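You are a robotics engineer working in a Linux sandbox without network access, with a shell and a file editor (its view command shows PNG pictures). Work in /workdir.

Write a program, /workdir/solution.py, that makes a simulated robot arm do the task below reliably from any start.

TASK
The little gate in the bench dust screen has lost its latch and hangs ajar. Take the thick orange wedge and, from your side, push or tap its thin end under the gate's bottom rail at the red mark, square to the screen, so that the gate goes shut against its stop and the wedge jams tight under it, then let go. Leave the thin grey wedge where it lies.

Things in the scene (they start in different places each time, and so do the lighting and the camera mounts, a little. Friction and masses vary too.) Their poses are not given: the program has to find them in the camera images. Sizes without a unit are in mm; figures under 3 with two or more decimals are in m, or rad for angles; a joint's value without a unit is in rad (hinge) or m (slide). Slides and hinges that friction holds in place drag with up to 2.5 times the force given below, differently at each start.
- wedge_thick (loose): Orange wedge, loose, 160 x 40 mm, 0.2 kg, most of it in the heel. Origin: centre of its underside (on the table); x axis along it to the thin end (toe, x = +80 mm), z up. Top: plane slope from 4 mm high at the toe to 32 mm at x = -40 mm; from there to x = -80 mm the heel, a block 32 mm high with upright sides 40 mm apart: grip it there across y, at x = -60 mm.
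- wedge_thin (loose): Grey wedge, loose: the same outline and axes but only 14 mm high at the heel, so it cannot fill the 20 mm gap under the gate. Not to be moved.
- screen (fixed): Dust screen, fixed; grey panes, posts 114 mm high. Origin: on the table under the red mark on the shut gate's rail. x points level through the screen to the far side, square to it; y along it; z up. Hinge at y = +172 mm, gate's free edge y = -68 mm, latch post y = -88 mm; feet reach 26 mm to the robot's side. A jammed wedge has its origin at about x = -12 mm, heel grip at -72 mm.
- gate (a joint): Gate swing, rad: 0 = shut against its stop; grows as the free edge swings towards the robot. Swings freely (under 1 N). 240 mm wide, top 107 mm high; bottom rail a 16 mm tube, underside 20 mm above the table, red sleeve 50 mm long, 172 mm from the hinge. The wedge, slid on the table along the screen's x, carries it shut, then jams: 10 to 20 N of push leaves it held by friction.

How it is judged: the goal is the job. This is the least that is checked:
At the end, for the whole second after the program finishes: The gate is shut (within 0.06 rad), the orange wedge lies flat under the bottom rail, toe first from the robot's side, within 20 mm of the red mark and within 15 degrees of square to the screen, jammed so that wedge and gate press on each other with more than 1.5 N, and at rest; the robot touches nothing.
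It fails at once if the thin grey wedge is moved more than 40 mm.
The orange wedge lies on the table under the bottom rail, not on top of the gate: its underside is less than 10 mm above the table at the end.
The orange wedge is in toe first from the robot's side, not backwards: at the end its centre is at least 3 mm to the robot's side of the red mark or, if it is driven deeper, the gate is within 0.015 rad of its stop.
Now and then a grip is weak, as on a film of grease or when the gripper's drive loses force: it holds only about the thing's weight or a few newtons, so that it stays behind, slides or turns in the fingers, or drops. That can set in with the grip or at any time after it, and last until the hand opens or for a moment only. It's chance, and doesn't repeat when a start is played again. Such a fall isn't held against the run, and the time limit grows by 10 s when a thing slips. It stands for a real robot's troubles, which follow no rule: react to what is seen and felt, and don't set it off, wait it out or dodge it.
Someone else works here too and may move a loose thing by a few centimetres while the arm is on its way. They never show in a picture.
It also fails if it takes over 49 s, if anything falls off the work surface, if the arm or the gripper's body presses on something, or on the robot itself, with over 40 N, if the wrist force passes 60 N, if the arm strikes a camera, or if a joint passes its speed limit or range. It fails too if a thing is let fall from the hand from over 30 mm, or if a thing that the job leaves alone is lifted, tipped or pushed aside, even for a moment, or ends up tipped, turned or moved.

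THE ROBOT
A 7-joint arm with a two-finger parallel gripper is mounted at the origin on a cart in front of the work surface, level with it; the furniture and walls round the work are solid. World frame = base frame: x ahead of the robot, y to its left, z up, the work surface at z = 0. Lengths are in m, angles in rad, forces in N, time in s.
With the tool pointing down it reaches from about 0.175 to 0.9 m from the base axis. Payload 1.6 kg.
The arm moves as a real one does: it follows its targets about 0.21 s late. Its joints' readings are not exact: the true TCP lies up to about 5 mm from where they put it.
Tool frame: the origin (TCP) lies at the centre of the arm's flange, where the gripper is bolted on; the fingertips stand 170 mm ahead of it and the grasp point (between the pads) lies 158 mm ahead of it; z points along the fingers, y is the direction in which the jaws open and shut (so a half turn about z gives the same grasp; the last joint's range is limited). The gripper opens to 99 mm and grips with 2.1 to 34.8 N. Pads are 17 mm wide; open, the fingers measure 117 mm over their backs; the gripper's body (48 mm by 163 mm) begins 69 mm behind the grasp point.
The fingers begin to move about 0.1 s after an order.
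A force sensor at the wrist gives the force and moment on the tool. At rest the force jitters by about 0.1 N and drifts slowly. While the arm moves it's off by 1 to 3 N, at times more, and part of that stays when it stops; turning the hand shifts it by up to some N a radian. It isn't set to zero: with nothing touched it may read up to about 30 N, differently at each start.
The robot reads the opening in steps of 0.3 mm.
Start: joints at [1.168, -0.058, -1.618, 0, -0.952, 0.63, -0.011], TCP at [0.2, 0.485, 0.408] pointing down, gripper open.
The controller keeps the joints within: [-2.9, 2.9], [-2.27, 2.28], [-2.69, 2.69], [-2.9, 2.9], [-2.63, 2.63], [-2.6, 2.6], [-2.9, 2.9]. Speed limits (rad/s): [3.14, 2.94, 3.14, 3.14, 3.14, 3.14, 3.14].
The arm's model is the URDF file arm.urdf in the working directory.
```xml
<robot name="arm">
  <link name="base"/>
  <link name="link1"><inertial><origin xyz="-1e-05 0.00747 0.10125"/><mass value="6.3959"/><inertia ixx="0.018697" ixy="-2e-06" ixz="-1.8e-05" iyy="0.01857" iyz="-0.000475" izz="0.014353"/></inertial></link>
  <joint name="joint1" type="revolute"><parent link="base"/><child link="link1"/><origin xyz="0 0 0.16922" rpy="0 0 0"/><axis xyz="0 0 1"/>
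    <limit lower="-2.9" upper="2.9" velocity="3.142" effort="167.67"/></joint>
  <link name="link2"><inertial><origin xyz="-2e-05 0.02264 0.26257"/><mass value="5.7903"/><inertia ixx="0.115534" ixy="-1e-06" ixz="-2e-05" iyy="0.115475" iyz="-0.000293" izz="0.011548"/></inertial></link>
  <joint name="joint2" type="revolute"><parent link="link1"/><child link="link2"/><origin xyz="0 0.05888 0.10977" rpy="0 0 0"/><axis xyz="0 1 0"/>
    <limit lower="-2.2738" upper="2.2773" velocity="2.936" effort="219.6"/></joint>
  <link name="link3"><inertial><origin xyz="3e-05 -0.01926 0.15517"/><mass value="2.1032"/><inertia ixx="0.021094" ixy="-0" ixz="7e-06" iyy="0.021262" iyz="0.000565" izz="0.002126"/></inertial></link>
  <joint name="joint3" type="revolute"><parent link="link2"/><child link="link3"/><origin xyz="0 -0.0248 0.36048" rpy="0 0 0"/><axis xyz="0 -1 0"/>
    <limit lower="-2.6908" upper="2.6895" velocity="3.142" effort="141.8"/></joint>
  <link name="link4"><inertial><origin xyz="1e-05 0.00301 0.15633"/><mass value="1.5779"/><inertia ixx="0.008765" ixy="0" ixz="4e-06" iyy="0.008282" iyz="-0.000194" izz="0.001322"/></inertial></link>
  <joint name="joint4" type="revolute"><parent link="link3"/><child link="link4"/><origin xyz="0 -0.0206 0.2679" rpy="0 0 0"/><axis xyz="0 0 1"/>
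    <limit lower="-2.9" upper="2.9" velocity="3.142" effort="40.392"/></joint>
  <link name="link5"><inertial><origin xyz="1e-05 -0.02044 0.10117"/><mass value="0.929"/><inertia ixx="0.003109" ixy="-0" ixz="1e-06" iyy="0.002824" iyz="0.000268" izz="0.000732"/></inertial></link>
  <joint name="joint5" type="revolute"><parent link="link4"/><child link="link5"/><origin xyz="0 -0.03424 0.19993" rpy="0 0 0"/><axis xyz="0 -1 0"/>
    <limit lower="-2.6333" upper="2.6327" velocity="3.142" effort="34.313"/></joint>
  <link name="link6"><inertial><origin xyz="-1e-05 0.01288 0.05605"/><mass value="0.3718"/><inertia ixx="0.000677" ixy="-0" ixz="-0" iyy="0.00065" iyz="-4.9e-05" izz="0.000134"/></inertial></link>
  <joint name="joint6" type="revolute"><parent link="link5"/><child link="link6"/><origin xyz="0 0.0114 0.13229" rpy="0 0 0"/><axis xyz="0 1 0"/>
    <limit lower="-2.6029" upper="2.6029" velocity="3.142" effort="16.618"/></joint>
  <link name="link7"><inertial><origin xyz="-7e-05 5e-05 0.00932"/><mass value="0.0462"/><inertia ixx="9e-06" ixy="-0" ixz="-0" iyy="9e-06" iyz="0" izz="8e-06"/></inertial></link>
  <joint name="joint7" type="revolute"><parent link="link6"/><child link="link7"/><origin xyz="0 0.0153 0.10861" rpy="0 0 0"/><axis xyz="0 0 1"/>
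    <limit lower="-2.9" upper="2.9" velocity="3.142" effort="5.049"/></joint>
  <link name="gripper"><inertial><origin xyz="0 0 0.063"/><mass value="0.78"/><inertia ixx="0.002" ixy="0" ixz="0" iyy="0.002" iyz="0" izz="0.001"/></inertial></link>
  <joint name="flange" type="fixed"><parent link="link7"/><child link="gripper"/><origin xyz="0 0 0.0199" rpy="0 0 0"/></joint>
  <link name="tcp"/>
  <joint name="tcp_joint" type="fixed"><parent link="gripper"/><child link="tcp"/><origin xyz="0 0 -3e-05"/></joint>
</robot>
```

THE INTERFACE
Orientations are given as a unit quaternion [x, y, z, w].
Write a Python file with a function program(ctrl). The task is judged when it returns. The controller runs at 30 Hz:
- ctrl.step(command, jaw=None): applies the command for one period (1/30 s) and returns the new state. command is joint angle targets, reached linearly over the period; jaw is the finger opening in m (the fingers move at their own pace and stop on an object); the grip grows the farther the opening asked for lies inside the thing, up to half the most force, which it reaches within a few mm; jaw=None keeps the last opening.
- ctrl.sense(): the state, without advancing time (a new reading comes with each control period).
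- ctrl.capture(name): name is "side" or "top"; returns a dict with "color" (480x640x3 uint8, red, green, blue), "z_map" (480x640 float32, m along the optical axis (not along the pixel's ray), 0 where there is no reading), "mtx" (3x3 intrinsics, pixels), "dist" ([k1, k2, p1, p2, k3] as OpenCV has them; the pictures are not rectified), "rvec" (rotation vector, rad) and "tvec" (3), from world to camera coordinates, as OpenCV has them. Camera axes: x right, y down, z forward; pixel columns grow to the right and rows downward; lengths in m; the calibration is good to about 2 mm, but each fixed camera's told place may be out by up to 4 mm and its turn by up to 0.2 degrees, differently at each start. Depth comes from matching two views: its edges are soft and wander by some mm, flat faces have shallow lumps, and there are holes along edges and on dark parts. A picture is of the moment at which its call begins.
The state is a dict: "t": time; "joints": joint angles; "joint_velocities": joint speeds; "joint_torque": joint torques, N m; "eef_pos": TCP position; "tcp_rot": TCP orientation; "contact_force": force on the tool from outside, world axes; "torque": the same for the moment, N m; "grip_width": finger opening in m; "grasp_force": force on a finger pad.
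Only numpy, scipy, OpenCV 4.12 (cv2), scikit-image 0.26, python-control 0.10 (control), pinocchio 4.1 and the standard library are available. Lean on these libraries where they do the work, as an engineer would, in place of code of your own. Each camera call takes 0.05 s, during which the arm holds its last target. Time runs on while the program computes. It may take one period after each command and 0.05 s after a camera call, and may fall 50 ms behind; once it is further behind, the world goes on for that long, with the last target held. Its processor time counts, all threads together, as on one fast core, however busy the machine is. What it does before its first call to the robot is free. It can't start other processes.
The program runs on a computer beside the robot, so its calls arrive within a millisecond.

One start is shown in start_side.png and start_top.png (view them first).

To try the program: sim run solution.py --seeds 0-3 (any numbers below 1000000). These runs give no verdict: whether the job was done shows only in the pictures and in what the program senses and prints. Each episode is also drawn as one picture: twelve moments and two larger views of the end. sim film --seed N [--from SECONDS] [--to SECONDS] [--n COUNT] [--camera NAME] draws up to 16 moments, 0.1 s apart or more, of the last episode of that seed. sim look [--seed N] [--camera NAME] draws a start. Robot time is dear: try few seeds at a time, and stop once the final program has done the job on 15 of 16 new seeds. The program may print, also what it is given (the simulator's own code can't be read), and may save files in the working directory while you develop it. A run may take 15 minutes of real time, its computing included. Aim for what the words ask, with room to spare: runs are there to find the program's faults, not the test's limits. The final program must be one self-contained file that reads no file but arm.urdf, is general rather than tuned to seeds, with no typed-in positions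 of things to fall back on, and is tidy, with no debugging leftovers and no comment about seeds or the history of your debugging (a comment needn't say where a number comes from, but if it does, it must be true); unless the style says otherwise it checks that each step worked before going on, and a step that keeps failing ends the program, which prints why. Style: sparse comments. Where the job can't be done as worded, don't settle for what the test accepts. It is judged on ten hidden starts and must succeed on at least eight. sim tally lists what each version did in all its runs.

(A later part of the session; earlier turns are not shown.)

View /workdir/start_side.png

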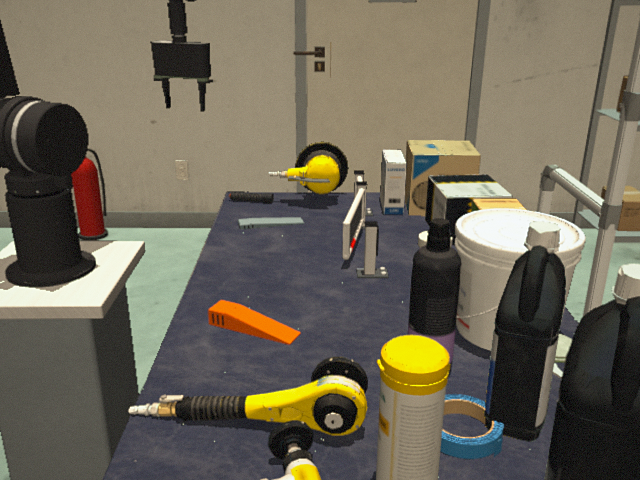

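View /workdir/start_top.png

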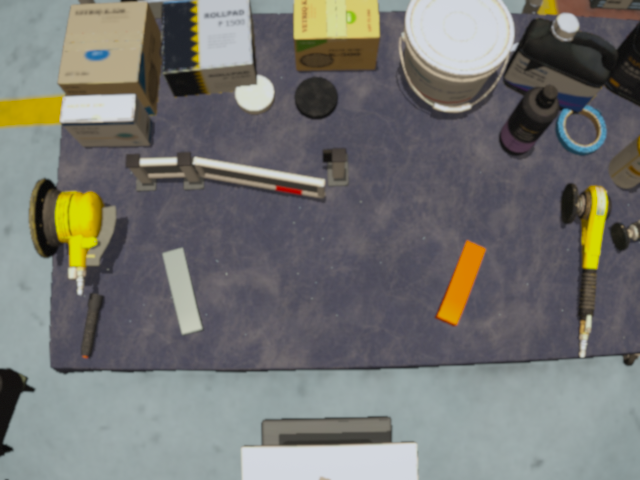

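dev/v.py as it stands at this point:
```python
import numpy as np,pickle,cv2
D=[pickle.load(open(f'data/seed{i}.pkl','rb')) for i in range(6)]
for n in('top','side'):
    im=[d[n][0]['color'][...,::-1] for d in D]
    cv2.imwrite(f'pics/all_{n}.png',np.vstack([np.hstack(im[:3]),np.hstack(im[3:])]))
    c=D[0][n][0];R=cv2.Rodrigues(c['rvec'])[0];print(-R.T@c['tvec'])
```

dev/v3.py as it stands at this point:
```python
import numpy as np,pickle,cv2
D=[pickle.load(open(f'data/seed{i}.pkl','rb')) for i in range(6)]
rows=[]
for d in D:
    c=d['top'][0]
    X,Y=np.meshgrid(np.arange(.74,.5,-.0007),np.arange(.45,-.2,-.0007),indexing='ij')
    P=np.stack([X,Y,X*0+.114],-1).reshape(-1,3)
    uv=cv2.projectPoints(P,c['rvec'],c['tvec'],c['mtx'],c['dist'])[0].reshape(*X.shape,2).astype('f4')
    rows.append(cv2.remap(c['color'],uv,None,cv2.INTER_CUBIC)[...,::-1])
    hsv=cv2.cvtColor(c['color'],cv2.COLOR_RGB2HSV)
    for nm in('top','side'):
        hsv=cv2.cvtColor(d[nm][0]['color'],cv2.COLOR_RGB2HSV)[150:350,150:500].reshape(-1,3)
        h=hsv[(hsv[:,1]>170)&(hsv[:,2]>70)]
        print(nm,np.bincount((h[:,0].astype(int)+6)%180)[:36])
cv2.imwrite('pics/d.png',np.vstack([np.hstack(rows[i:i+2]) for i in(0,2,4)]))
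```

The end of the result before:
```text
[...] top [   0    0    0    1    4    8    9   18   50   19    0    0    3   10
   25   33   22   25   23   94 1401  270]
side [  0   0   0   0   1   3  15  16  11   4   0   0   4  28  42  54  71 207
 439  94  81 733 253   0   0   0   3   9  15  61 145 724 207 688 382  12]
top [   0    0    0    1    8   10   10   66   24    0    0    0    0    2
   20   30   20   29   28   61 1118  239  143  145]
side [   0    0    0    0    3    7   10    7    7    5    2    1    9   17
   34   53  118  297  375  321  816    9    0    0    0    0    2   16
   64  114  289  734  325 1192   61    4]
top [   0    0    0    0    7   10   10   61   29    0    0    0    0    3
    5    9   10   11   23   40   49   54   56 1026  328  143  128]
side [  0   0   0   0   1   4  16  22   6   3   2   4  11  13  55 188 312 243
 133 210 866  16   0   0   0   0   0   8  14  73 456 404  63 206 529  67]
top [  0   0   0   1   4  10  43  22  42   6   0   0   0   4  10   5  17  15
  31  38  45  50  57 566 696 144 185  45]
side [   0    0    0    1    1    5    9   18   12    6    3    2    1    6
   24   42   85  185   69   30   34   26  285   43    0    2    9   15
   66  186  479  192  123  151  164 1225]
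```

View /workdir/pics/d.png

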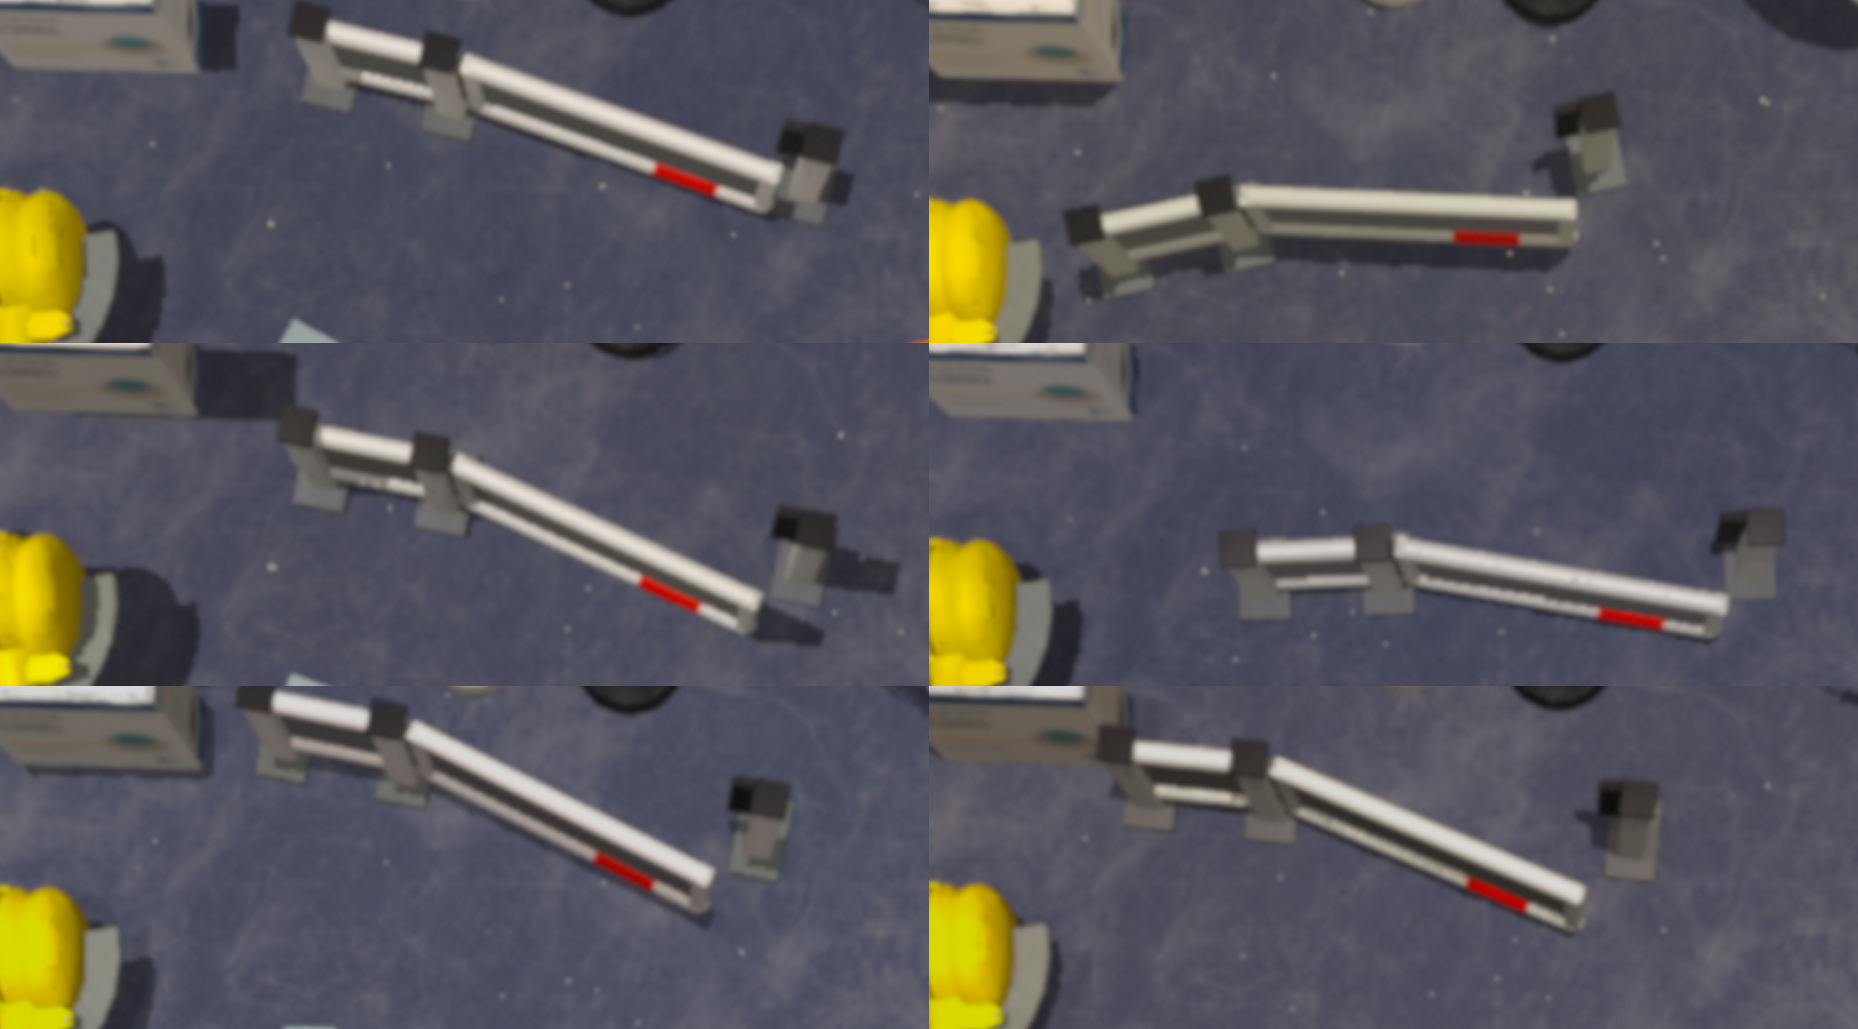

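```bash
cd /workdir; cat > dev/part1.py <<'E'
"""Wedge the dust screen's gate shut with the orange wedge.

Planar poses are (x, y, yaw). A hand pose is (x, y, z, yaw) of the point between the
fingertips, tool pointing down, jaws closing across the yaw direction.
"""
import cv2
import numpy as np
import pinocchio as pin
from scipy.optimize import least_squares
from scipy.spatial import cKDTree

cv2.setNumThreads(1)

DT = 1 / 30
TIME_LIMIT = 49.0
FINGER_LENGTH = 0.170

WEDGE_PROFILE = [(0.08, 0), (0.08, 0.004), (-0.04, 0.032), (-0.08, 0.032), (-0.08, 0)]
WEDGE_CORNERS = np.array([(x, y, z) for x, z in WEDGE_PROFILE for y in (-0.02, 0.02)])
WEDGE_WIDTH = 0.040
HEEL_X, GRIP_X, TOE_X = -0.080, -0.060, 0.080
JAMMED_X = -0.012

HINGE_Y, GATE_WIDTH = 0.172, 0.240
POSTS_Y = (-0.088, 0.192, 0.287)
POST_TOP, TOP_RAIL_Z, BOTTOM_RAIL_Z = 0.114, 0.099, 0.028


class Failure(Exception):
    """The job cannot go on."""


class Retry(Exception):
    """A step went wrong; let go, look again and start over."""


def wrap(angle):
    return (angle + np.pi) % (2 * np.pi) - np.pi


def heading(yaw):
    return np.array([np.cos(yaw), np.sin(yaw)])


def place(frame, points):
    """Points (..., 2) given in a planar frame, in that frame's parent."""
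    c, s = heading(frame[2])
    return np.asarray(points, float) @ np.array([[c, s], [-s, c]]) + frame[:2]


def compose(frame, pose):
    return np.append(place(frame, pose[:2]), wrap(frame[2] + pose[2]))


def relative(frame, pose):
    return compose(np.array([0, 0, -frame[2]]), np.asarray(pose) - [frame[0], frame[1], 0])


def grid(xs, ys):
    return np.stack(np.meshgrid(xs, ys, indexing="ij"), -1)


class View:
    """One picture with its camera model."""

    def __init__(self, shot):
        self.color, self.depth = shot["color"], shot["z_map"]
        self.mtx, self.dist = np.asarray(shot["mtx"], float), np.asarray(shot["dist"], float)
        self.rot = cv2.Rodrigues(np.asarray(shot["rvec"], float))[0]
        self.tvec = np.asarray(shot["tvec"], float).ravel()
        self.centre = -self.tvec @ self.rot
        self.hsv = cv2.cvtColor(self.color, cv2.COLOR_RGB2HSV)
        self.grey = cv2.cvtColor(self.color, cv2.COLOR_RGB2GRAY).astype(np.float32)

    def normalised(self, pixels):
        pixels = np.asarray(pixels, float).reshape(-1, 1, 2)
        stop = (cv2.TERM_CRITERIA_COUNT, 15, 0)
        return cv2.undistortPointsIter(pixels, self.mtx, self.dist, None, None, stop)[:, 0]

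    def rays(self, pixels):
        n = self.normalised(pixels)
        return np.column_stack([n, np.ones(len(n))]) @ self.rot

    def on_level(self, pixels, z):
        rays = self.rays(pixels)
        return (self.centre + rays * (z - self.centre[2]) / rays[:, 2:])[:, :2]

    def cloud(self, pixels):
        depth = self.depth[pixels[:, 1], pixels[:, 0]]
        return (self.centre + self.rays(pixels) * depth[:, None])[depth > 0]

    def sample(self, image, xy, z):
        """Image values at the points xy (n, m, 2) of the level z."""
        points = np.dstack([xy, np.full(xy.shape[:2], z)]).reshape(-1, 3)
        pixels = cv2.projectPoints(points @ self.rot.T + self.tvec, np.zeros(3), np.zeros(3),
                                   self.mtx, self.dist)[0]
        return cv2.remap(image, pixels.reshape(xy.shape).astype(np.float32), None,
                         cv2.INTER_LINEAR, borderMode=cv2.BORDER_REPLICATE)

    def blobs(self, mask, smallest, largest):
        """Pixel lists of the mask's connected parts with an area in the given range."""
        count, labels, stats, _ = cv2.connectedComponentsWithStats(mask.astype(np.uint8))
        for i in range(1, count):
            left, top, width, height, area = stats[i]
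            if smallest <= area <= largest:
                part = labels[top:top + height, left:left + width] == i
                yield np.argwhere(part)[:, ::-1] + [left, top]

    def orange(self):
        hue, saturation, value = cv2.split(self.hsv)
        return (hue >= 5) & (hue <= 22) & (saturation > 150) & (value > 70)

    def red(self):
        hue, saturation, value = cv2.split(self.hsv)
        return ((hue <= 4) | (hue >= 170)) & (saturation > 130) & (value > 55)


def rectangle(xy):
    """Pose, length and width of the smallest rectangle round the points."""
    centre, (a, b), degrees = cv2.minAreaRect(xy.astype(np.float32))
    return np.append(centre, np.radians(degrees + 90 * (b > a))), max(a, b), min(a, b)


def fit_top_rail(top, gate):
    """Turn and shift the gate's frame (origin at the red mark) onto its bright top tube."""
    along, across = np.linspace(-0.05, 0.15, 41), np.linspace(-0.012, 0.012, 25)
    for _ in range(3):
        strip = top.sample(top.grey, place(gate, grid(across, along)), TOP_RAIL_Z)
        weight = np.maximum(strip - (strip.max(0) + strip.min(0)) / 2, 0) + 1e-6
        offset = across @ weight / weight.sum(0)
        line = least_squares(lambda p: p[0] - p[1] * along - offset, [0, 0],
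                             loss="cauchy", f_scale=0.0007)
        gate = compose(gate, [line.x[0], 0, line.x[1]])
    return gate, np.median(np.abs(line.fun)) < 0.001 and np.median(np.ptp(strip, axis=0)) > 25


def find_gate(top):
    along, across = np.linspace(-0.05, 0.15, 21), np.array([-0.014, 0, 0.014])
    for pixels in top.blobs(top.red(), 40, 400):
        mark, length, width = rectangle(top.on_level(pixels, BOTTOM_RAIL_Z))
        cloud = top.cloud(pixels)
        if not (0.04 < length < 0.06 and width < 0.025 and len(cloud)
                and 0 < np.median(cloud[:, 2]) < 0.1):
            continue
        # The hinge is on the left of the mark, as seen from the robot.
        square = wrap(2 * (mark[2] + np.pi / 2)) / 2
        frames = [np.append(mark[:2], square + turn) for turn in np.arange(-0.25, 0.25, 0.02)]
        strips = [top.sample(top.grey, place(f, grid(across, along)), TOP_RAIL_Z) for f in frames]
        best = np.argmax([np.mean(2 * s[1] - s[0] - s[2]) for s in strips])
        gate, good = fit_top_rail(top, frames[best])
        if good:
            return gate
    raise Failure("the gate's red mark and top rail were not found")


def find_screen(top, gate):
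    """Swing a frame about the hinge until the three dark post caps line up with it."""
    hinge = place(gate, [0, HINGE_Y])
    across = np.array([-0.017, -0.009, 0, 0.009, 0.017])
    along = np.concatenate([y + np.array([-0.006, 0, 0.006]) for y in POSTS_Y])
    caps = grid(across, along)
    height = top.sample(top.depth, place(gate, caps), POST_TOP)

    def frame(yaw):
        return compose(np.append(hinge, yaw), [0, -HINGE_Y, 0])

    def standing(yaw):
        xy = place(frame(yaw), caps[1:4])
        depth = top.sample(top.depth, xy, POST_TOP)
        expected = (np.dstack([xy, np.full(xy.shape[:2], POST_TOP)]) @ top.rot.T + top.tvec)[..., 2]
        return np.mean(np.abs(depth - expected) < 0.025)

    def contrast(yaw):
        level = np.log(top.sample(top.grey, place(frame(yaw), caps), POST_TOP) + 10)
        return np.mean(level[0] - level[1] + level[4] - level[3])

    yaws = gate[2] + np.arange(-0.05, 0.8, 0.01)
    support = np.array([standing(yaw) for yaw in yaws])
    if support.max() < 0.5:
        raise Failure("the screen's posts were not found")
    yaws = np.average(yaws, weights=support > 0.85 * support.max()) + np.arange(-0.05, 0.05, 0.002)
    score = np.array([contrast(yaw) for yaw in yaws])
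    return frame(np.average(yaws, weights=np.maximum(score - np.percentile(score, 80), 0) + 1e-9))


def find_grey_wedge(top, orange_pose):
    table = np.median(top.sample(top.grey, place(orange_pose, grid(*[np.linspace(-0.1, 0.1, 15)] * 2)), 0))
    for pixels in top.blobs((top.grey > 1.4 * table) & (top.hsv[..., 1] < 90), 1000, 3500):
        pose, length, width = rectangle(top.on_level(pixels, 0.008))
        if abs(length - 0.16) < 0.02 and abs(width - WEDGE_WIDTH) < 0.012:
            return pose
    return None


class WedgeTracker:
    """Fits the wedge's silhouette, lying flat on the table, to both cameras' orange outlines."""

    def __init__(self, top, side):
        self.side_shift = np.zeros(3)
        for pixels in top.blobs(top.orange(), 1000, 4000):
            pose, length, width = rectangle(top.on_level(pixels, 0.016))
            if abs(length - 0.16) < 0.02 and abs(width - WEDGE_WIDTH) < 0.015:
                break
        else:
            raise Failure("the orange wedge was not found")
        self.pose = pose
        outlines, _ = self.outlines(top, side)

        # The side camera's mounting error is fitted too, so that both views agree from now on.
        def residuals(p):
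            return self.residuals(p[:3], outlines, np.append(p[3:], 0))

        fits = [least_squares(residuals, [*pose[:2], pose[2] + turn, 0, 0], loss="soft_l1",
                              x_scale=[0.01, 0.01, 0.1, 0.01, 0.01], max_nfev=25)
                for turn in (0, np.pi)]
        best = min(fits, key=lambda fit: fit.cost)
        self.pose = np.append(best.x[:2], wrap(best.x[2]))
        self.side_shift[:2] = best.x[3:]
        self.fits = fits

    def outlines(self, top, side):
        outlines, clouds = [], []
        for view in (top, side):
            mask = np.zeros(view.depth.shape, np.uint8)
            for pixels in view.blobs(view.orange(), 25, 5000):
                cloud = view.cloud(pixels[::3])
                if len(cloud) < 3 or np.median(view.hsv[pixels[:, 1], pixels[:, 0], 0]) > 21:
                    continue
                middle = view.on_level(pixels.mean(0), 0.016)[0]
                if np.linalg.norm(middle - self.pose[:2]) < 0.17 and np.median(cloud[:, 2]) < 0.07:
                    mask[pixels[:, 1], pixels[:, 0]] = 1
                    clouds.append(cloud[cloud[:, 2] < 0.045, :2])
            contours = cv2.findContours(mask, cv2.RETR_EXTERNAL, cv2.CHAIN_APPROX_NONE)[0]
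            if contours:
                outlines.append((view, view is side, view.normalised(np.vstack(contours)[::2])))
        if not clouds:
            raise Retry("the wedge is not in sight")
        return outlines, np.vstack(clouds)

    @staticmethod
    def residuals(pose, outlines, side_shift):
        """Signed distances, in pixels, of the outline points from the silhouette."""
        corners = np.column_stack([place(pose, WEDGE_CORNERS[:, :2]), WEDGE_CORNERS[:, 2]])
        distances = []
        for view, is_side, points in outlines:
            seen = corners @ view.rot.T + view.tvec + is_side * side_shift
            seen = seen[:, :2] / seen[:, 2:]
            hull = seen[cv2.convexHull(seen.astype(np.float32), returnPoints=False).ravel()]
            normals = (np.roll(hull, -1, 0) - hull)[:, ::-1] * [1, -1]
            normals /= np.linalg.norm(normals, axis=1, keepdims=True)
            outside = (points @ normals.T - (normals * hull).sum(1)).max(1)
            distances.append(outside * view.mtx[0, 0] + 0.5)
        return np.concatenate(distances)

    def update(self, top, side, expected=None):
        if expected is not None:
            self.pose = expected
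        outlines, cloud = self.outlines(top, side)

        # Outline points inside the silhouette may be the edge of whatever hides the wedge.
        def residuals(pose):
            r = self.residuals(pose, outlines, self.side_shift)
            return np.where(r > 0, r, -np.sqrt(np.log1p(r * r)))

        box = rectangle(cloud)[0]
        starts = [self.pose, box, box + [0, 0, np.pi]]
        fits = [least_squares(residuals, start, loss="soft_l1", x_scale=[0.01, 0.01, 0.1],
                              max_nfev=20, ftol=1e-3) for start in starts]
        best = min(fits, key=lambda fit: fit.cost)
        self.fits = fits
        if np.mean(best.fun > 2.5) > 0.1 or np.mean(np.abs(best.fun) < 1.1) < 0.4:
            raise Retry("the wedge is not seen lying flat on the table")
        self.pose = np.append(best.x[:2], wrap(best.x[2]))
        return self.pose
E
sed -i '/height = top.sample(top.depth, place(gate, caps)/d' dev/part1.py
cat > dev/t1.py <<'E'
import sys,pickle,time;sys.path.insert(0,'dev')
from part1 import *
np.set_printoptions(precision=4,suppress=True)
rows=[]
for i in range(6):
  d=pickle.load(open(f'data/seed{i}.pkl','rb'))
  for k in(0,1):
    t=time.process_time()
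    top,side=View(d['top'][k]),View(d['side'][k])
    g=find_gate(top);s=find_screen(top,g);t1=time.process_time();w=WedgeTracker(top,side);gr=find_grey_wedge(top,w.pose)
    t2=time.process_time()
    print(i,'scr',s,'gate %.3f'%(s[2]-g[2]),'w',w.pose,w.side_shift,[round(f.cost) for f in w.fits],'grey',gr)
    p=w.update(top,side,w.pose+[.02,.02,.2]);print('    ',p,[round(f.cost) for f in w.fits],'%.2f %.2f %.2f'%(t1-t,t2-t1,time.process_time()-t2))
  xy=place(s,grid(np.arange(.04,-.12,-.0007),np.arange(.33,-.13,-.0007)))
  im=top.sample(top.color,xy,.114)[...,::-1].copy()
  for y in POSTS_Y:
    c=np.array([(.33-y)/.0007,.04/.0007]);cv2.rectangle(im,tuple((c-18).astype(int)),tuple((c+18).astype(int)),(0,255,0))
  rows.append(im)
cv2.imwrite('pics/d.png',np.vstack([np.hstack(rows[i:i+2]) for i in(0,2,4)]))
E
python3 dev/t1.py
```

View /workdir/pics/d.png

```text
0 scr [ 0.6611 -0.0401 -0.2362] gate 0.105 w [ 0.4447 -0.239   0.2305] [-0.0029 -0.0009  0.    ] [15, 371] grey [0.4597 0.2863 2.6222]
     [ 0.4447 -0.239   0.2301] [14, 14, 253] 0.07 0.05 0.04
0 scr [ 0.661  -0.0401 -0.2365] gate 0.105 w [ 0.4447 -0.239   0.2311] [-0.0026 -0.0009  0.    ] [15, 384] grey [0.4597 0.2862 2.6222]
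     [ 0.4447 -0.2391  0.2308] [14, 14, 264] 0.05 0.03 0.03
1 scr [0.6443 0.0666 0.2116] gate 0.255 w [ 0.4401 -0.2837 -0.0875] [0.0047 0.0033 0.    ] [397, 16] grey [0.4286 0.2633 0.0266]
     [ 0.4401 -0.2837 -0.0875] [15, 287, 15] 0.05 0.04 0.03
1 scr [0.6443 0.0666 0.2116] gate 0.255 w [ 0.4401 -0.2836 -0.0878] [0.0048 0.0034 0.    ] [399, 14] grey [0.4286 0.2633 0.0264]
     [ 0.4401 -0.2836 -0.088 ] [14, 290, 14] 0.04 0.03 0.03
2 scr [ 0.6273 -0.0343 -0.2006] gate 0.230 w [ 0.4325 -0.2543 -0.439 ] [-0.0027 -0.0021  0.    ] [346, 17] grey [0.4491 0.2775 2.7708]
     [ 0.4325 -0.2543 -0.4391] [16, 262, 16] 0.05 0.05 0.03
2 scr [ 0.6273 -0.0343 -0.2008] gate 0.230 w [ 0.4325 -0.2543 -0.4394] [-0.0028 -0.0022  0.    ] [339, 16] grey [0.4491 0.2775 2.7708]
     [ 0.4325 -0.2543 -0.4394] [15, 256, 15] 0.04 0.04 0.03
3 scr [ 0.6088 -0.0483  0.0401] gate 0.216 w [ 0.4532 -0.2882 -0.3345] [ 0.0014 -0.0009  0.    ] [361, 26] grey [0.4197 0.2559 0.0075]
     [ 0.4532 -0.2882 -0.3346] [21, 256, 21] 0.05 0.04 0.03
3 scr [ 0.6089 -0.0482  0.0406] gate 0.217 w [ 0.4532 -0.2882 -0.3339] [ 0.0013 -0.0009  0.    ] [363, 25] grey [0.4197 0.2561 0.003 ]
     [ 0.4532 -0.2882 -0.3339] [20, 255, 20] 0.04 0.04 0.03
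Traceback (most recent call last):
  File "/workdir/dev/t1.py", line 10, in <module>
    g=find_gate(top);s=find_screen(top,g);t1=time.process_time();w=WedgeTracker(top,side);gr=find_grey_wedge(top,w.pose)
                       ~~~~~~~~~~~^^^^^^^
  File "/workdir/dev/part1.py", line 179, in find_screen
    raise Failure("the screen's posts were not found")
part1.Failure: the screen's posts were not found
```

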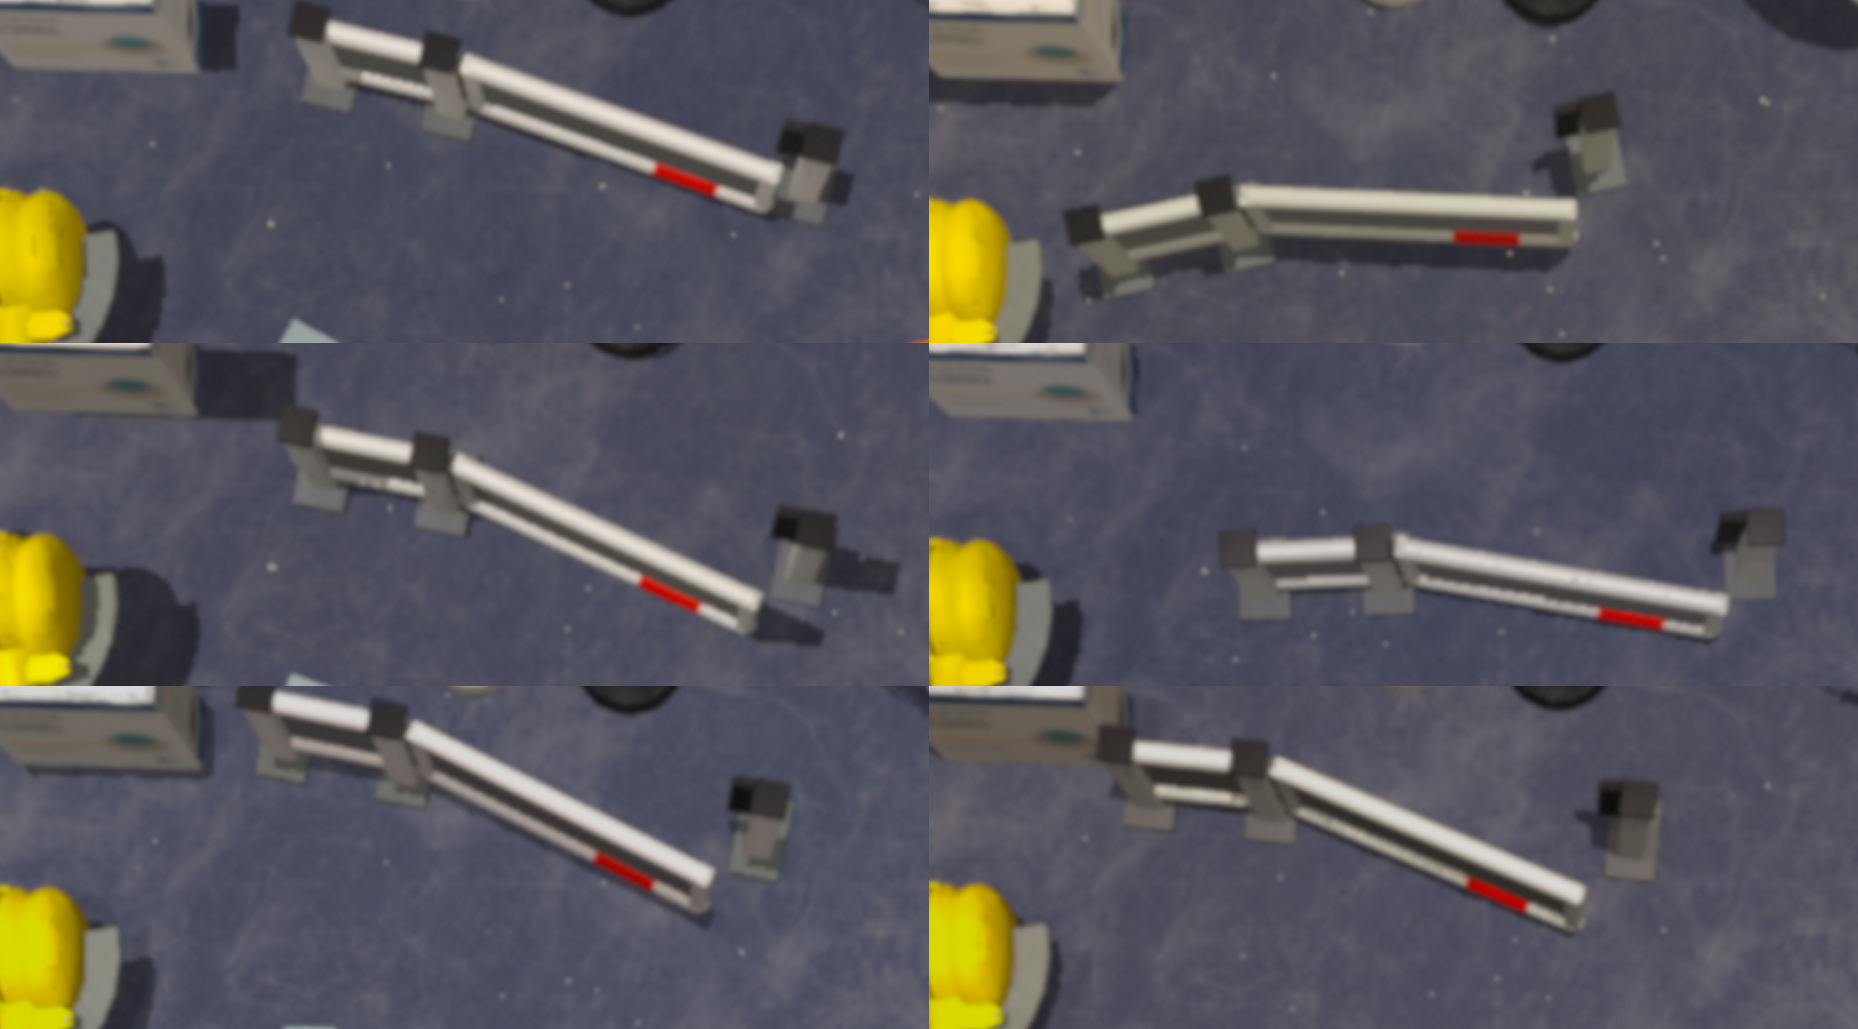

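```bash
cd /workdir; python3 - <<'E'
s=open('dev/part1.py').read()
a=s.index('def find_screen');b=s.index('def find_grey')
s=s[:a]+'''def find_screen(top, gate):
    """Swing a frame about the hinge onto the fixed pane's top tube, then the dark post caps."""
    hinge = place(gate, [0, HINGE_Y])
    pane = grid([-0.014, -0.003, 0.003, 0.014], np.linspace(POSTS_Y[1] + 0.02, POSTS_Y[2] - 0.02, 10))
    caps = grid([-0.016, -0.009, 0.009, 0.016], np.add.outer(POSTS_Y, [-0.006, 0, 0.006]).ravel())

    def frame(yaw):
        return compose(np.append(hinge, yaw), [0, -HINGE_Y, 0])

    def peak(yaws, points, z, sign):
        levels = [np.log(top.sample(top.grey, place(frame(yaw), points), z) + 10) for yaw in yaws]
        score = sign * np.array([np.mean(v[1] + v[2] - v[0] - v[3]) for v in levels])
        return np.average(yaws, weights=np.maximum(score - np.percentile(score, 85), 0) + 1e-9)

    yaw = peak(gate[2] + np.arange(-0.15, 0.8, 0.01), pane, TOP_RAIL_Z, 1)
    screen = frame(peak(yaw + np.arange(-0.07, 0.07, 0.002), caps, POST_TOP, -1))
    spread = np.linspace(-0.02, 0.02, 15)
    latch = top.project(place(screen, grid(spread, spread + POSTS_Y[0])), POST_TOP)
    cloud = top.cloud(np.clip(latch.reshape(-1, 2).astype(int), 0, [639, 479]))
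    if np.sum(cloud[:, 2] > 0.07) < 15:
        raise Failure("the screen's latch post was not found")
    return screen


'''+s[b:]
a=s.index('    def sample');b=s.index('    def blobs')
s=s[:a]+'''    def project(self, xy, z):
        points = np.dstack([xy, np.full(xy.shape[:2], z)]).reshape(-1, 3)
        pixels = cv2.projectPoints(points @ self.rot.T + self.tvec, np.zeros(3), np.zeros(3),
                                   self.mtx, self.dist)[0]
        return pixels.reshape(xy.shape).astype(np.float32)

    def brightness(self, xy, z):
        """Grey values at the points xy (n, m, 2) of the level z."""
        return cv2.remap(self.grey, self.project(xy, z), None, cv2.INTER_LINEAR,
                         borderMode=cv2.BORDER_REPLICATE)

'''+s[b:]
s=s.replace('top.sample(top.grey, ','top.brightness(')
open('dev/part1.py','w').write(s)
E
sed -i 's/top.sample(top.color,xy,.114)/cv2.remap(top.color,top.project(xy,.114),None,1)/' dev/t1.py; python3 dev/t1.py
```

View /workdir/pics/d.png

```text
0 scr [ 0.661  -0.0401 -0.2366] gate 0.105 w [ 0.4447 -0.239   0.2305] [-0.0029 -0.0009  0.    ] [15, 371] grey [0.4597 0.2863 2.6222]
     [ 0.4447 -0.239   0.2301] [14, 14, 253] 0.07 0.05 0.03
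0 scr [ 0.661  -0.0401 -0.2368] gate 0.105 w [ 0.4447 -0.239   0.2311] [-0.0026 -0.0009  0.    ] [15, 384] grey [0.4597 0.2862 2.6222]
     [ 0.4447 -0.2391  0.2308] [14, 14, 264] 0.06 0.04 0.05
1 scr [0.6443 0.0666 0.2115] gate 0.255 w [ 0.4401 -0.2837 -0.0875] [0.0047 0.0033 0.    ] [397, 16] grey [0.4286 0.2633 0.0266]
     [ 0.4401 -0.2837 -0.0875] [15, 287, 15] 0.06 0.04 0.05
1 scr [0.6443 0.0666 0.2117] gate 0.255 w [ 0.4401 -0.2836 -0.0878] [0.0048 0.0034 0.    ] [399, 14] grey [0.4286 0.2633 0.0264]
     [ 0.4401 -0.2836 -0.088 ] [14, 290, 14] 0.07 0.03 0.03
2 scr [ 0.6274 -0.0343 -0.2004] gate 0.231 w [ 0.4325 -0.2543 -0.439 ] [-0.0027 -0.0021  0.    ] [346, 17] grey [0.4491 0.2775 2.7708]
     [ 0.4325 -0.2543 -0.4391] [16, 262, 16] 0.06 0.03 0.04
2 scr [ 0.6273 -0.0343 -0.2007] gate 0.230 w [ 0.4325 -0.2543 -0.4394] [-0.0028 -0.0022  0.    ] [339, 16] grey [0.4491 0.2775 2.7708]
     [ 0.4325 -0.2543 -0.4394] [15, 256, 15] 0.05 0.05 0.03
3 scr [ 0.6088 -0.0483  0.0402] gate 0.216 w [ 0.4532 -0.2882 -0.3345] [ 0.0014 -0.0009  0.    ] [361, 26] grey [0.4197 0.2559 0.0075]
     [ 0.4532 -0.2882 -0.3346] [21, 256, 21] 0.05 0.05 0.03
3 scr [ 0.6089 -0.0482  0.0406] gate 0.217 w [ 0.4532 -0.2882 -0.3339] [ 0.0013 -0.0009  0.    ] [363, 25] grey [0.4197 0.2561 0.003 ]
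     [ 0.4532 -0.2882 -0.3339] [20, 255, 20] 0.06 0.05 0.03
4 scr [ 0.6801 -0.0034 -0.2086] gate 0.254 w [ 0.4535 -0.259  -0.3224] [0.0033 0.0013 0.    ] [363, 19] grey [0.442  0.2568 3.1039]
     [ 0.4534 -0.2591 -0.3223] [16, 257, 16] 0.18 0.05 0.03
4 scr [ 0.6801 -0.0034 -0.2087] gate 0.254 w [ 0.4535 -0.2591 -0.3222] [0.0033 0.0013 0.    ] [366, 18] grey [0.442  0.2568 3.1039]
     [ 0.4535 -0.2591 -0.3219] [15, 258, 15] 0.05 0.03 0.02
5 scr [ 0.6721  0.0403 -0.1053] gate 0.295 w [ 0.418   0.2562 -0.4559] [-0.0033 -0.0038  0.    ] [178, 11] grey [ 0.4162 -0.2347  2.8817]
     [ 0.418   0.2562 -0.4562] [9, 155, 9] 0.16 0.06 0.04
5 scr [ 0.6717  0.0403 -0.1073] gate 0.292 w [ 0.418   0.2562 -0.4556] [-0.0032 -0.0038  0.    ] [177, 11] grey [ 0.4164 -0.2348  2.8817]
     [ 0.418   0.2562 -0.456 ] [10, 154, 10] 0.06 0.04 0.03
```

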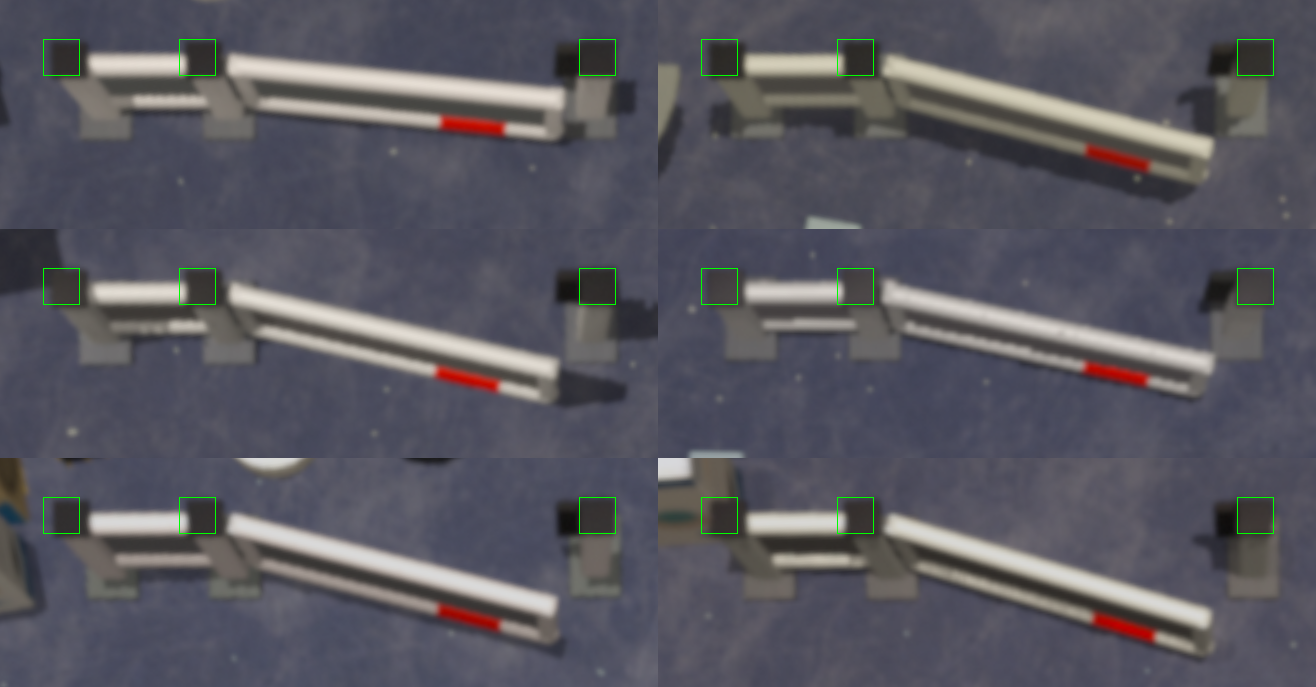

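```bash
cd /workdir; sed -i 's/POSTS_Y = .*/POSTS_Y = (-0.088, 0.188, 0.281)/; /self.fits = fits/d' dev/part1.py
cat > dev/part2.py <<'E'


class Arm:
    """Cartesian moves with the tool down. Joint 6 keeps its starting angle."""

    FREE = [0, 1, 2, 3, 4, 6]

    def __init__(self, ctrl):
        self.model = pin.buildModelFromUrdf("arm.urdf")
        self.data = self.model.createData()
        self.tcp = self.model.getFrameId("tcp")
        self.ctrl = ctrl
        self.state = ctrl.sense()
        self.q = np.array(self.state["joints"], float)
        self.target = self.pose()
        self.jaw = None
        self.forces = [np.array(self.state["contact_force"])]
        self.tare()

    def pose(self):
        rot = pin.Quaternion(np.array(self.state["tcp_rot"], float)).normalized().matrix()
        tips = self.state["eef_pos"] + FINGER_LENGTH * rot[:, 2]
        return np.append(tips, np.arctan2(-rot[1, 0], -rot[0, 0]))

    def solve(self, pose, q):
        c, s = heading(pose[3])
        goal = pin.SE3(np.array([[-c, -s, 0], [-s, c, 0], [0, 0, -1.0]]),
                       pose[:3] + [0, 0, FINGER_LENGTH])
        q = q.copy()
        for _ in range(20):
            jacobian = pin.computeFrameJacobian(self.model, self.data, q, self.tcp)
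            error = pin.log6(pin.updateFramePlacement(self.model, self.data, self.tcp).actInv(goal))
            if np.linalg.norm(error.vector) < 1e-6:
                break
            q[self.FREE] += np.linalg.lstsq(jacobian[:, self.FREE], error.vector, rcond=1e-4)[0]
        if (np.linalg.norm(error.vector) > 1e-4 or np.any(np.abs(q - self.q) > 2.5 * DT)
                or np.any(np.abs(q) > self.model.upperPositionLimit - 0.03)):
            raise Failure(f"the hand pose {np.round(pose, 3)} is out of reach")
        return q

    def step(self, pose=None):
        if pose is not None:
            self.q = self.solve(pose, self.q)
            self.target = np.array(pose)
        self.state = self.ctrl.step(self.q, jaw=self.jaw)
        self.forces = self.forces[-3:] + [np.array(self.state["contact_force"])]

    def wait(self, seconds):
        for _ in range(round(seconds / DT)):
            self.step()

    def settle(self):
        for _ in range(20):
            self.step()
            if np.max(np.abs(self.state["joint_velocities"])) < 0.01:
                return

    def tare(self):
        self.zero = np.mean(self.forces, axis=0)

    def force(self):
        return np.mean(self.forces[-2:], axis=0) - self.zero

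    def follow(self, path, speed, limit=15.0):
        """Run smoothly along path(0..1); stop, and return False, on a force over the limit."""
        probe = np.array([path(u) for u in np.linspace(0, 1, 11)])
        length = np.linalg.norm(np.diff(probe[:, :3], axis=0), axis=1).sum()
        seconds = max(1.5 * length / speed, np.sqrt(6 * length / 1.5), 1.2 * np.ptp(probe[:, 3]), 0.2)
        for u in np.linspace(0, 1, int(seconds / DT) + 2)[1:]:
            self.step(path(u * u * (3 - 2 * u)))
            if np.linalg.norm(self.force()) > limit:
                self.give_way()
                return False
        return True

    def give_way(self):
        """Bring the target back to where the lagging arm is."""
        start, goal = self.q, np.array(self.state["joints"], float)
        self.target = self.pose()
        for self.q in np.linspace(start, goal, int(np.abs(goal - start).max() / (2 * DT)) + 2)[1:]:
            self.step()

    def line(self, goal, speed, limit=15.0):
        start = self.target
        change = np.append(goal[:3] - start[:3], wrap(goal[3] - start[3]))
        return self.follow(lambda u: start + u * change, speed, limit)

    def move(self, goal, speed, limit=15.0):
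        if not self.line(goal, speed, limit):
            raise Retry("the hand met something on its way")

    def rise_to(self, z):
        if self.target[2] < z:
            self.move(np.array([*self.target[:2], z, self.target[3]]), 0.25, limit=35.0)

    def set_jaw(self, opening):
        self.jaw = opening
        self.wait(0.2)
        for _ in range(40):
            before = self.state["grip_width"]
            self.wait(2 * DT)
            if abs(self.state["grip_width"] - before) < 0.0004:
                return

    def press(self, direction, force, travel, speed):
        """Creep along a direction until it is resisted with the force; False if it never is."""
        direction = np.append(direction, 0)
        start = self.target
        while (self.target - start) @ direction < travel:
            felt = -self.force() @ direction[:3]
            if felt > force:
                return True
            if np.linalg.norm(self.force()) > 30:
                self.give_way()
                raise Retry("the hand is blocked")
            self.step(self.target + direction * speed * DT * np.clip(1 - felt / force, 0.15, 1))
        return False


OPEN, RELEASED, PUSHER = 0.095, 0.070, 0.012
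GRIP_Z, HOVER_Z, CLEAR_Z, LIFT = 0.009, 0.060, 0.170, 0.012
SLIDE_FORCE, JAM_FORCE = 6.0, 16.0
FOOTPRINT = grid(np.linspace(HEEL_X, TOE_X, 17), [-0.02, 0.02]).reshape(-1, 2)


def hand_at(wedge, z, x=GRIP_X):
    return np.array([*place(wedge, [x, 0]), z, wedge[2]])


def wedge_in(hand):
    return compose(hand[[0, 1, 3]], [-GRIP_X, 0, 0])


def within(offset, x, y, yaw):
    return bool(np.all(np.abs(offset) < [x, y, yaw]))


class Job:
    def __init__(self, ctrl):
        self.ctrl = ctrl
        self.arm = Arm(ctrl)
        top, side = self.views()
        self.gate = find_gate(top)
        self.screen = find_screen(top, self.gate)
        self.tracker = WedgeTracker(top, side)
        self.grey = find_grey_wedge(top, self.tracker.pose)
        self.seat = compose(self.screen, [JAMMED_X, 0, 0])

    def views(self):
        return View(self.ctrl.capture("top")), View(self.ctrl.capture("side"))

    def look(self, expected=None):
        return self.tracker.update(*self.views(), expected)

    def lined_up(self, wedge):
        return within(relative(self.seat, wedge), np.inf, 0.009, 0.08)

    def reach_over(self, wedge):
        arm, goal = self.arm, hand_at(wedge, HOVER_Z)
        if np.linalg.norm(goal[:2] - arm.target[:2]) < 0.08:
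            arm.rise_to(HOVER_Z)
            arm.move(goal, 0.25)
        else:
            arm.rise_to(CLEAR_Z)
            start = arm.target
            goal[3] = start[3] + wrap(goal[3] - start[3])
            above = np.array([*goal[:2], max(start[2], CLEAR_Z), goal[3]])
            if not arm.follow(bezier(start, above, above, goal), 0.6):
                raise Retry("the hand met something on its way")
        arm.settle()

    def grasp(self):
        arm = self.arm
        arm.jaw = OPEN
        wedge = self.tracker.pose
        for _ in range(4):
            self.reach_over(wedge)
            aimed, wedge = wedge, self.look()
            if within(relative(aimed, wedge), 0.006, 0.006, 0.06):
                break
        else:
            raise Retry("the wedge does not keep still")
        arm.tare()
        arm.move(hand_at(wedge, GRIP_Z), 0.08, limit=8.0)
        arm.settle()
        aimed, wedge = wedge, self.look()
        if not within(relative(aimed, wedge), 0.02, 0.02, 0.3):
            raise Retry("the wedge moved as the hand came down")
        if not within(relative(aimed, wedge), 0.004, 0.004, 0.04):
            arm.move(hand_at(wedge, GRIP_Z), 0.08, limit=8.0)
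            arm.settle()
        arm.set_jaw(0.0)
        self.check_grip()

    def check_grip(self):
        state = self.arm.state
        if abs(state["grip_width"] - WEDGE_WIDTH) > 0.004 or state["grasp_force"] < 1:
            raise Retry("the heel is not held between the fingers")

    def plan_carry(self, start, goal):
        """A curve for the wedge that bows towards the robot as far as needed to stay clear."""
        near = [place(self.gate, grid([-0.008], np.linspace(-0.068, HINGE_Y, 25))[0])]
        near += [place(self.screen, grid([-0.026], y + np.linspace(-0.02, 0.02, 5))[0]) for y in POSTS_Y]
        if self.grey is not None:
            near.append(place(self.grey, FOOTPRINT))
        obstacles = cKDTree(np.vstack(near))
        goal = np.append(goal[:2], start[2] + wrap(goal[2] - start[2]))
        back = -np.append(heading(self.screen[2]), 0)

        def clearance(path):
            points = [place(path(u), FOOTPRINT) for u in np.linspace(0, 1, 40)]
            return obstacles.query(np.vstack(points))[0].min()

        wanted = min(0.018, clearance(lambda u: start) - 0.001)
        for bow in np.arange(0, 0.09, 0.02):
            path = bezier(start, start + bow * back, goal + bow * back, goal)
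            if clearance(path) >= wanted:
                return path
        raise Failure("there is no clear way for the wedge to the gate")

    def carry(self):
        """Take the held wedge to the front of the gate and set it down, aimed at the red mark."""
        arm = self.arm
        free_edge = GATE_WIDTH * np.sin(wrap(self.screen[2] - self.gate[2]))
        front = -free_edge - 0.03 - TOE_X
        x, y, _ = relative(self.screen, wedge_in(arm.target))
        if x > front and abs(y) < 0.08:
            arm.move(arm.target - np.append((x - front) * heading(self.screen[2]), [0, 0]), 0.1, 30.0)
        path = self.plan_carry(wedge_in(arm.target), compose(self.screen, [front, 0, 0]))
        arm.rise_to(GRIP_Z + LIFT)
        if not arm.follow(lambda u: hand_at(path(u), GRIP_Z + LIFT), 0.25):
            raise Retry("the wedge met something on its way")
        arm.move(hand_at(path(1), GRIP_Z + 0.004), 0.05)
        arm.settle()
        self.check_grip()
        arm.tare()
        if not arm.press([0, 0, -1], 2.5, 0.008, 0.006):
            raise Retry("the wedge did not touch down")
        arm.give_way()
        held = wedge_in(arm.target)
        if not within(relative(held, self.look(held)), 0.010, 0.015, 0.08):
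            raise Retry("the wedge slipped while it was carried")

    def slide_in(self):
        """Slide the held wedge under the rail until the gate is felt against its stop."""
        arm = self.arm
        arm.settle()
        arm.tare()
        to_go = relative(self.seat, self.tracker.pose)
        shift = np.append(place(np.array([0, 0, self.seat[2]]), -to_go[:2]), [0, 0])
        forward = np.append(heading(self.seat[2]), [0, 0])
        goal = arm.target + shift - 0.010 * forward
        goal[3] = self.seat[2]
        if to_go[0] < -0.010:
            arm.line(goal, 0.08, limit=10.0)
        arm.press(forward[:3], SLIDE_FORCE, 0.022, 0.012)
        arm.give_way()
        arm.set_jaw(RELEASED)
        wedge = self.look(wedge_in(arm.target))
        if not self.lined_up(wedge) or relative(self.seat, wedge)[0] < -0.02:
            raise Retry("the wedge did not slide in straight")

    def drive_home(self):
        """Push on the back of the heel, which leaves the wedge free to lie flat as it jams."""
        arm, wedge = self.arm, self.tracker.pose
        behind = hand_at(wedge, GRIP_Z, HEEL_X - 0.024)
        arm.move(behind, 0.12)
        arm.set_jaw(PUSHER)
        arm.tare()
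        arm.move(hand_at(wedge, GRIP_Z, HEEL_X - 0.017), 0.04)
        forward = np.append(heading(wedge[2]), 0)
        jammed = arm.press(forward, JAM_FORCE, 0.02 - relative(self.seat, wedge)[0], 0.008)
        arm.wait(0.3)
        arm.move(behind, 0.06, limit=35.0)
        if not jammed:
            raise Retry("the wedge did not jam")

    def inspect(self):
        arm = self.arm
        arm.rise_to(CLEAR_Z)
        arm.move(np.array([*place(self.screen, [-0.22, -0.2]), CLEAR_Z, arm.target[3]]), 0.5)
        arm.settle()
        top, side = self.views()
        offset = relative(self.seat, self.tracker.update(top, side))
        gate, seen = fit_top_rail(top, self.screen)
        swing = wrap(self.screen[2] - gate[2])
        report = (f"gate at {swing:.3f} rad, wedge at x {1000 * (offset[0] + JAMMED_X):.1f} mm, "
                  f"y {1000 * offset[1]:.1f} mm, turned {np.degrees(offset[2]):.1f} degrees")
        if not (seen and abs(swing) < 0.03 and within(offset, 0.008, 0.012, 0.15)):
            raise Retry(f"the result is not right: {report}")
        return report

    def run(self):
        for _ in range(5):
            try:
                self.grasp()
                if not self.lined_up(self.tracker.pose):
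                    self.carry()
                self.slide_in()
                self.drive_home()
                return self.inspect()
            except Retry as trouble:
                print(f"{self.arm.state['t']:.1f} s: {trouble}")
                self.arm.set_jaw(OPEN)
                self.arm.settle()
                self.arm.tare()
                self.arm.rise_to(HOVER_Z)
        raise Failure("too many tries went wrong")


def bezier(a, b, c, d):
    return lambda u: (1 - u) ** 3 * a + 3 * u * (1 - u) * ((1 - u) * b + u * c) + u ** 3 * d


def program(ctrl):
    try:
        print("Done:", Job(ctrl).run())
    except (Failure, Retry) as reason:
        print("Stopped:", reason)
E
cat > dev/harness.py <<'E'

import pickle as _pk
_program=program
LOG=[];SH=[];EV=[]
class _C:
    def __init__(s,c): s.c=c
    def sense(s): return s.c.sense()
    def capture(s,n):
        r=s.c.capture(n);SH.append((s.c.sense()['t'],n,r));return r
    def step(s,q,jaw=None):
        r=s.c.step(q,jaw=jaw);LOG.append((r,np.array(q),jaw,JOB[0].arm.target.copy(),JOB[0].arm.zero.copy()));return r
JOB=[]
def _w(name):
    f=getattr(Job,name)
    def g(self,*a,**k):
        if not JOB: JOB.append(self)
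        if name!='look': EV.append((self.arm.state['t'],name))
        r=f(self,*a,**k)
        if name=='look': print('   look %.1f'%self.arm.state['t'],'seat',np.round(relative(self.seat,r)*[1e3,1e3,57.3],1),'hand',np.round(relative(wedge_in(self.arm.pose()),r)*[1e3,1e3,57.3],1))
        return r
    setattr(Job,name,g)
for _n in('look','grasp','carry','slide_in','drive_home','inspect'): _w(_n)
def program(ctrl):
    try:
        _program(_C(ctrl))
        if 'after' in globals(): after(JOB[0])
    finally:
        name='/workdir/data/log_%d.pkl'%int(abs(SH[0][2]['tvec'][0])*1e7)
        print(name,[(round(t,1),n) for t,n in EV], np.round(JOB[0].screen,3) if JOB else '')
        _pk.dump((LOG,SH,EV),open(name,'wb'))
E
cat > dev/build.sh <<'E'
cd /workdir; cat dev/part1.py dev/part2.py > solution.py; cat solution.py dev/harness.py > dev/logged.py
E
cat > dev/plot.py <<'E'
import sys,pickle,numpy as np
from scipy.spatial.transform import Rotation as R
L,S,E=pickle.load(open(sys.argv[1],'rb'));a,b,k=float(sys.argv[2]),float(sys.argv[3]),int(sys.argv[4])
np.set_printoptions(precision=1,suppress=True,floatmode='fixed',linewidth=200)
for s,q,j,tg,z in L[::k]:
    if a<=s['t']<=b:
        p=s['eef_pos']+R.from_quat(s['tcp_rot']).apply([0,0,.17])
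        print('%.2f'%s['t'],p*1e3,(tg[:3]-p)*1e3,s['contact_force']-z,'%.1f %.1f'%(s['grip_width']*1e3,s['grasp_force']))
E
sh dev/build.sh; sim run dev/logged.py --seeds 0
```

```text
seed 0: ran (2.07 s, 0.67 s of it while the program computed)
  peaks (forces smoothed over 0.04 s; joint_speed as a share of its limit): {'wrist_N': 0.02, 'joint_speed': 0.0}
  printed:
    Stopped: the hand pose [0.201 0.483 0.238 1.177] is out of reach
    /workdir/data/log_214697.pkl [(0.0, 'grasp')] [ 0.661 -0.04  -0.237]
1 run
```

```bash
cd /workdir; cat > dev/t2.py <<'E'
import sys,pickle;sys.path.insert(0,'.')
from solution import *
d=pickle.load(open('data/seed0.pkl','rb'))
class C:
    def sense(s): return d['s']
a=Arm(C());print(a.target,a.model.upperPositionLimit)
pin.framesForwardKinematics(a.model,a.data,a.q);print(a.data.oMf[a.tcp])
J=pin.computeFrameJacobian(a.model,a.data,a.q,a.tcp);print(J.round(3),np.linalg.svd(J[:,a.FREE])[1],pin.updateFramePlacement(a.model,a.data,a.tcp))
print(a.solve(a.target,a.q))
E
python3 dev/t2.py
```

```text
[0.20030078 0.48487847 0.23806805 1.17891976] [2.9    2.2773 2.6895 2.9    2.6327 2.6029 2.9   ]
  R =
   -0.381923    -0.924194 -0.000431036
   -0.924194     0.381923 -0.000820532
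 0.000922954  8.49802e-05           -1
  p = 0.200374 0.485018 0.408068

[[ 0.    -0.13  -0.23  -0.003 -0.235  0.128  0.   ]
 [ 0.525 -0.001 -0.003  0.236 -0.003  0.001  0.   ]
 [ 0.     0.525 -0.546  0.008 -0.078  0.     0.   ]
 [ 0.001 -0.011  0.011 -1.     0.011 -0.011  0.   ]
 [ 0.     1.    -1.    -0.011 -1.     1.     0.   ]
 [-1.     0.    -0.    -0.011  0.     0.     1.   ]] [1.8687994  1.46893424 1.02570778 0.40213523 0.34839268 0.22415531]   R =
   -0.381923    -0.924194 -0.000431036
   -0.924194     0.381923 -0.000820532
 0.000922954  8.49802e-05           -1
  p = 0.200374 0.485018 0.408068

Traceback (most recent call last):
  File "/workdir/dev/t2.py", line 9, in <module>
    print(a.solve(a.target,a.q))
          ~~~~~~~^^^^^^^^^^^^^^
  File "/workdir/solution.py", line 307, in solve
    raise Failure(f"the hand pose {np.round(pose, 3)} is out of reach")
solution.Failure: the hand pose [0.2   0.485 0.238 1.179] is out of reach
```

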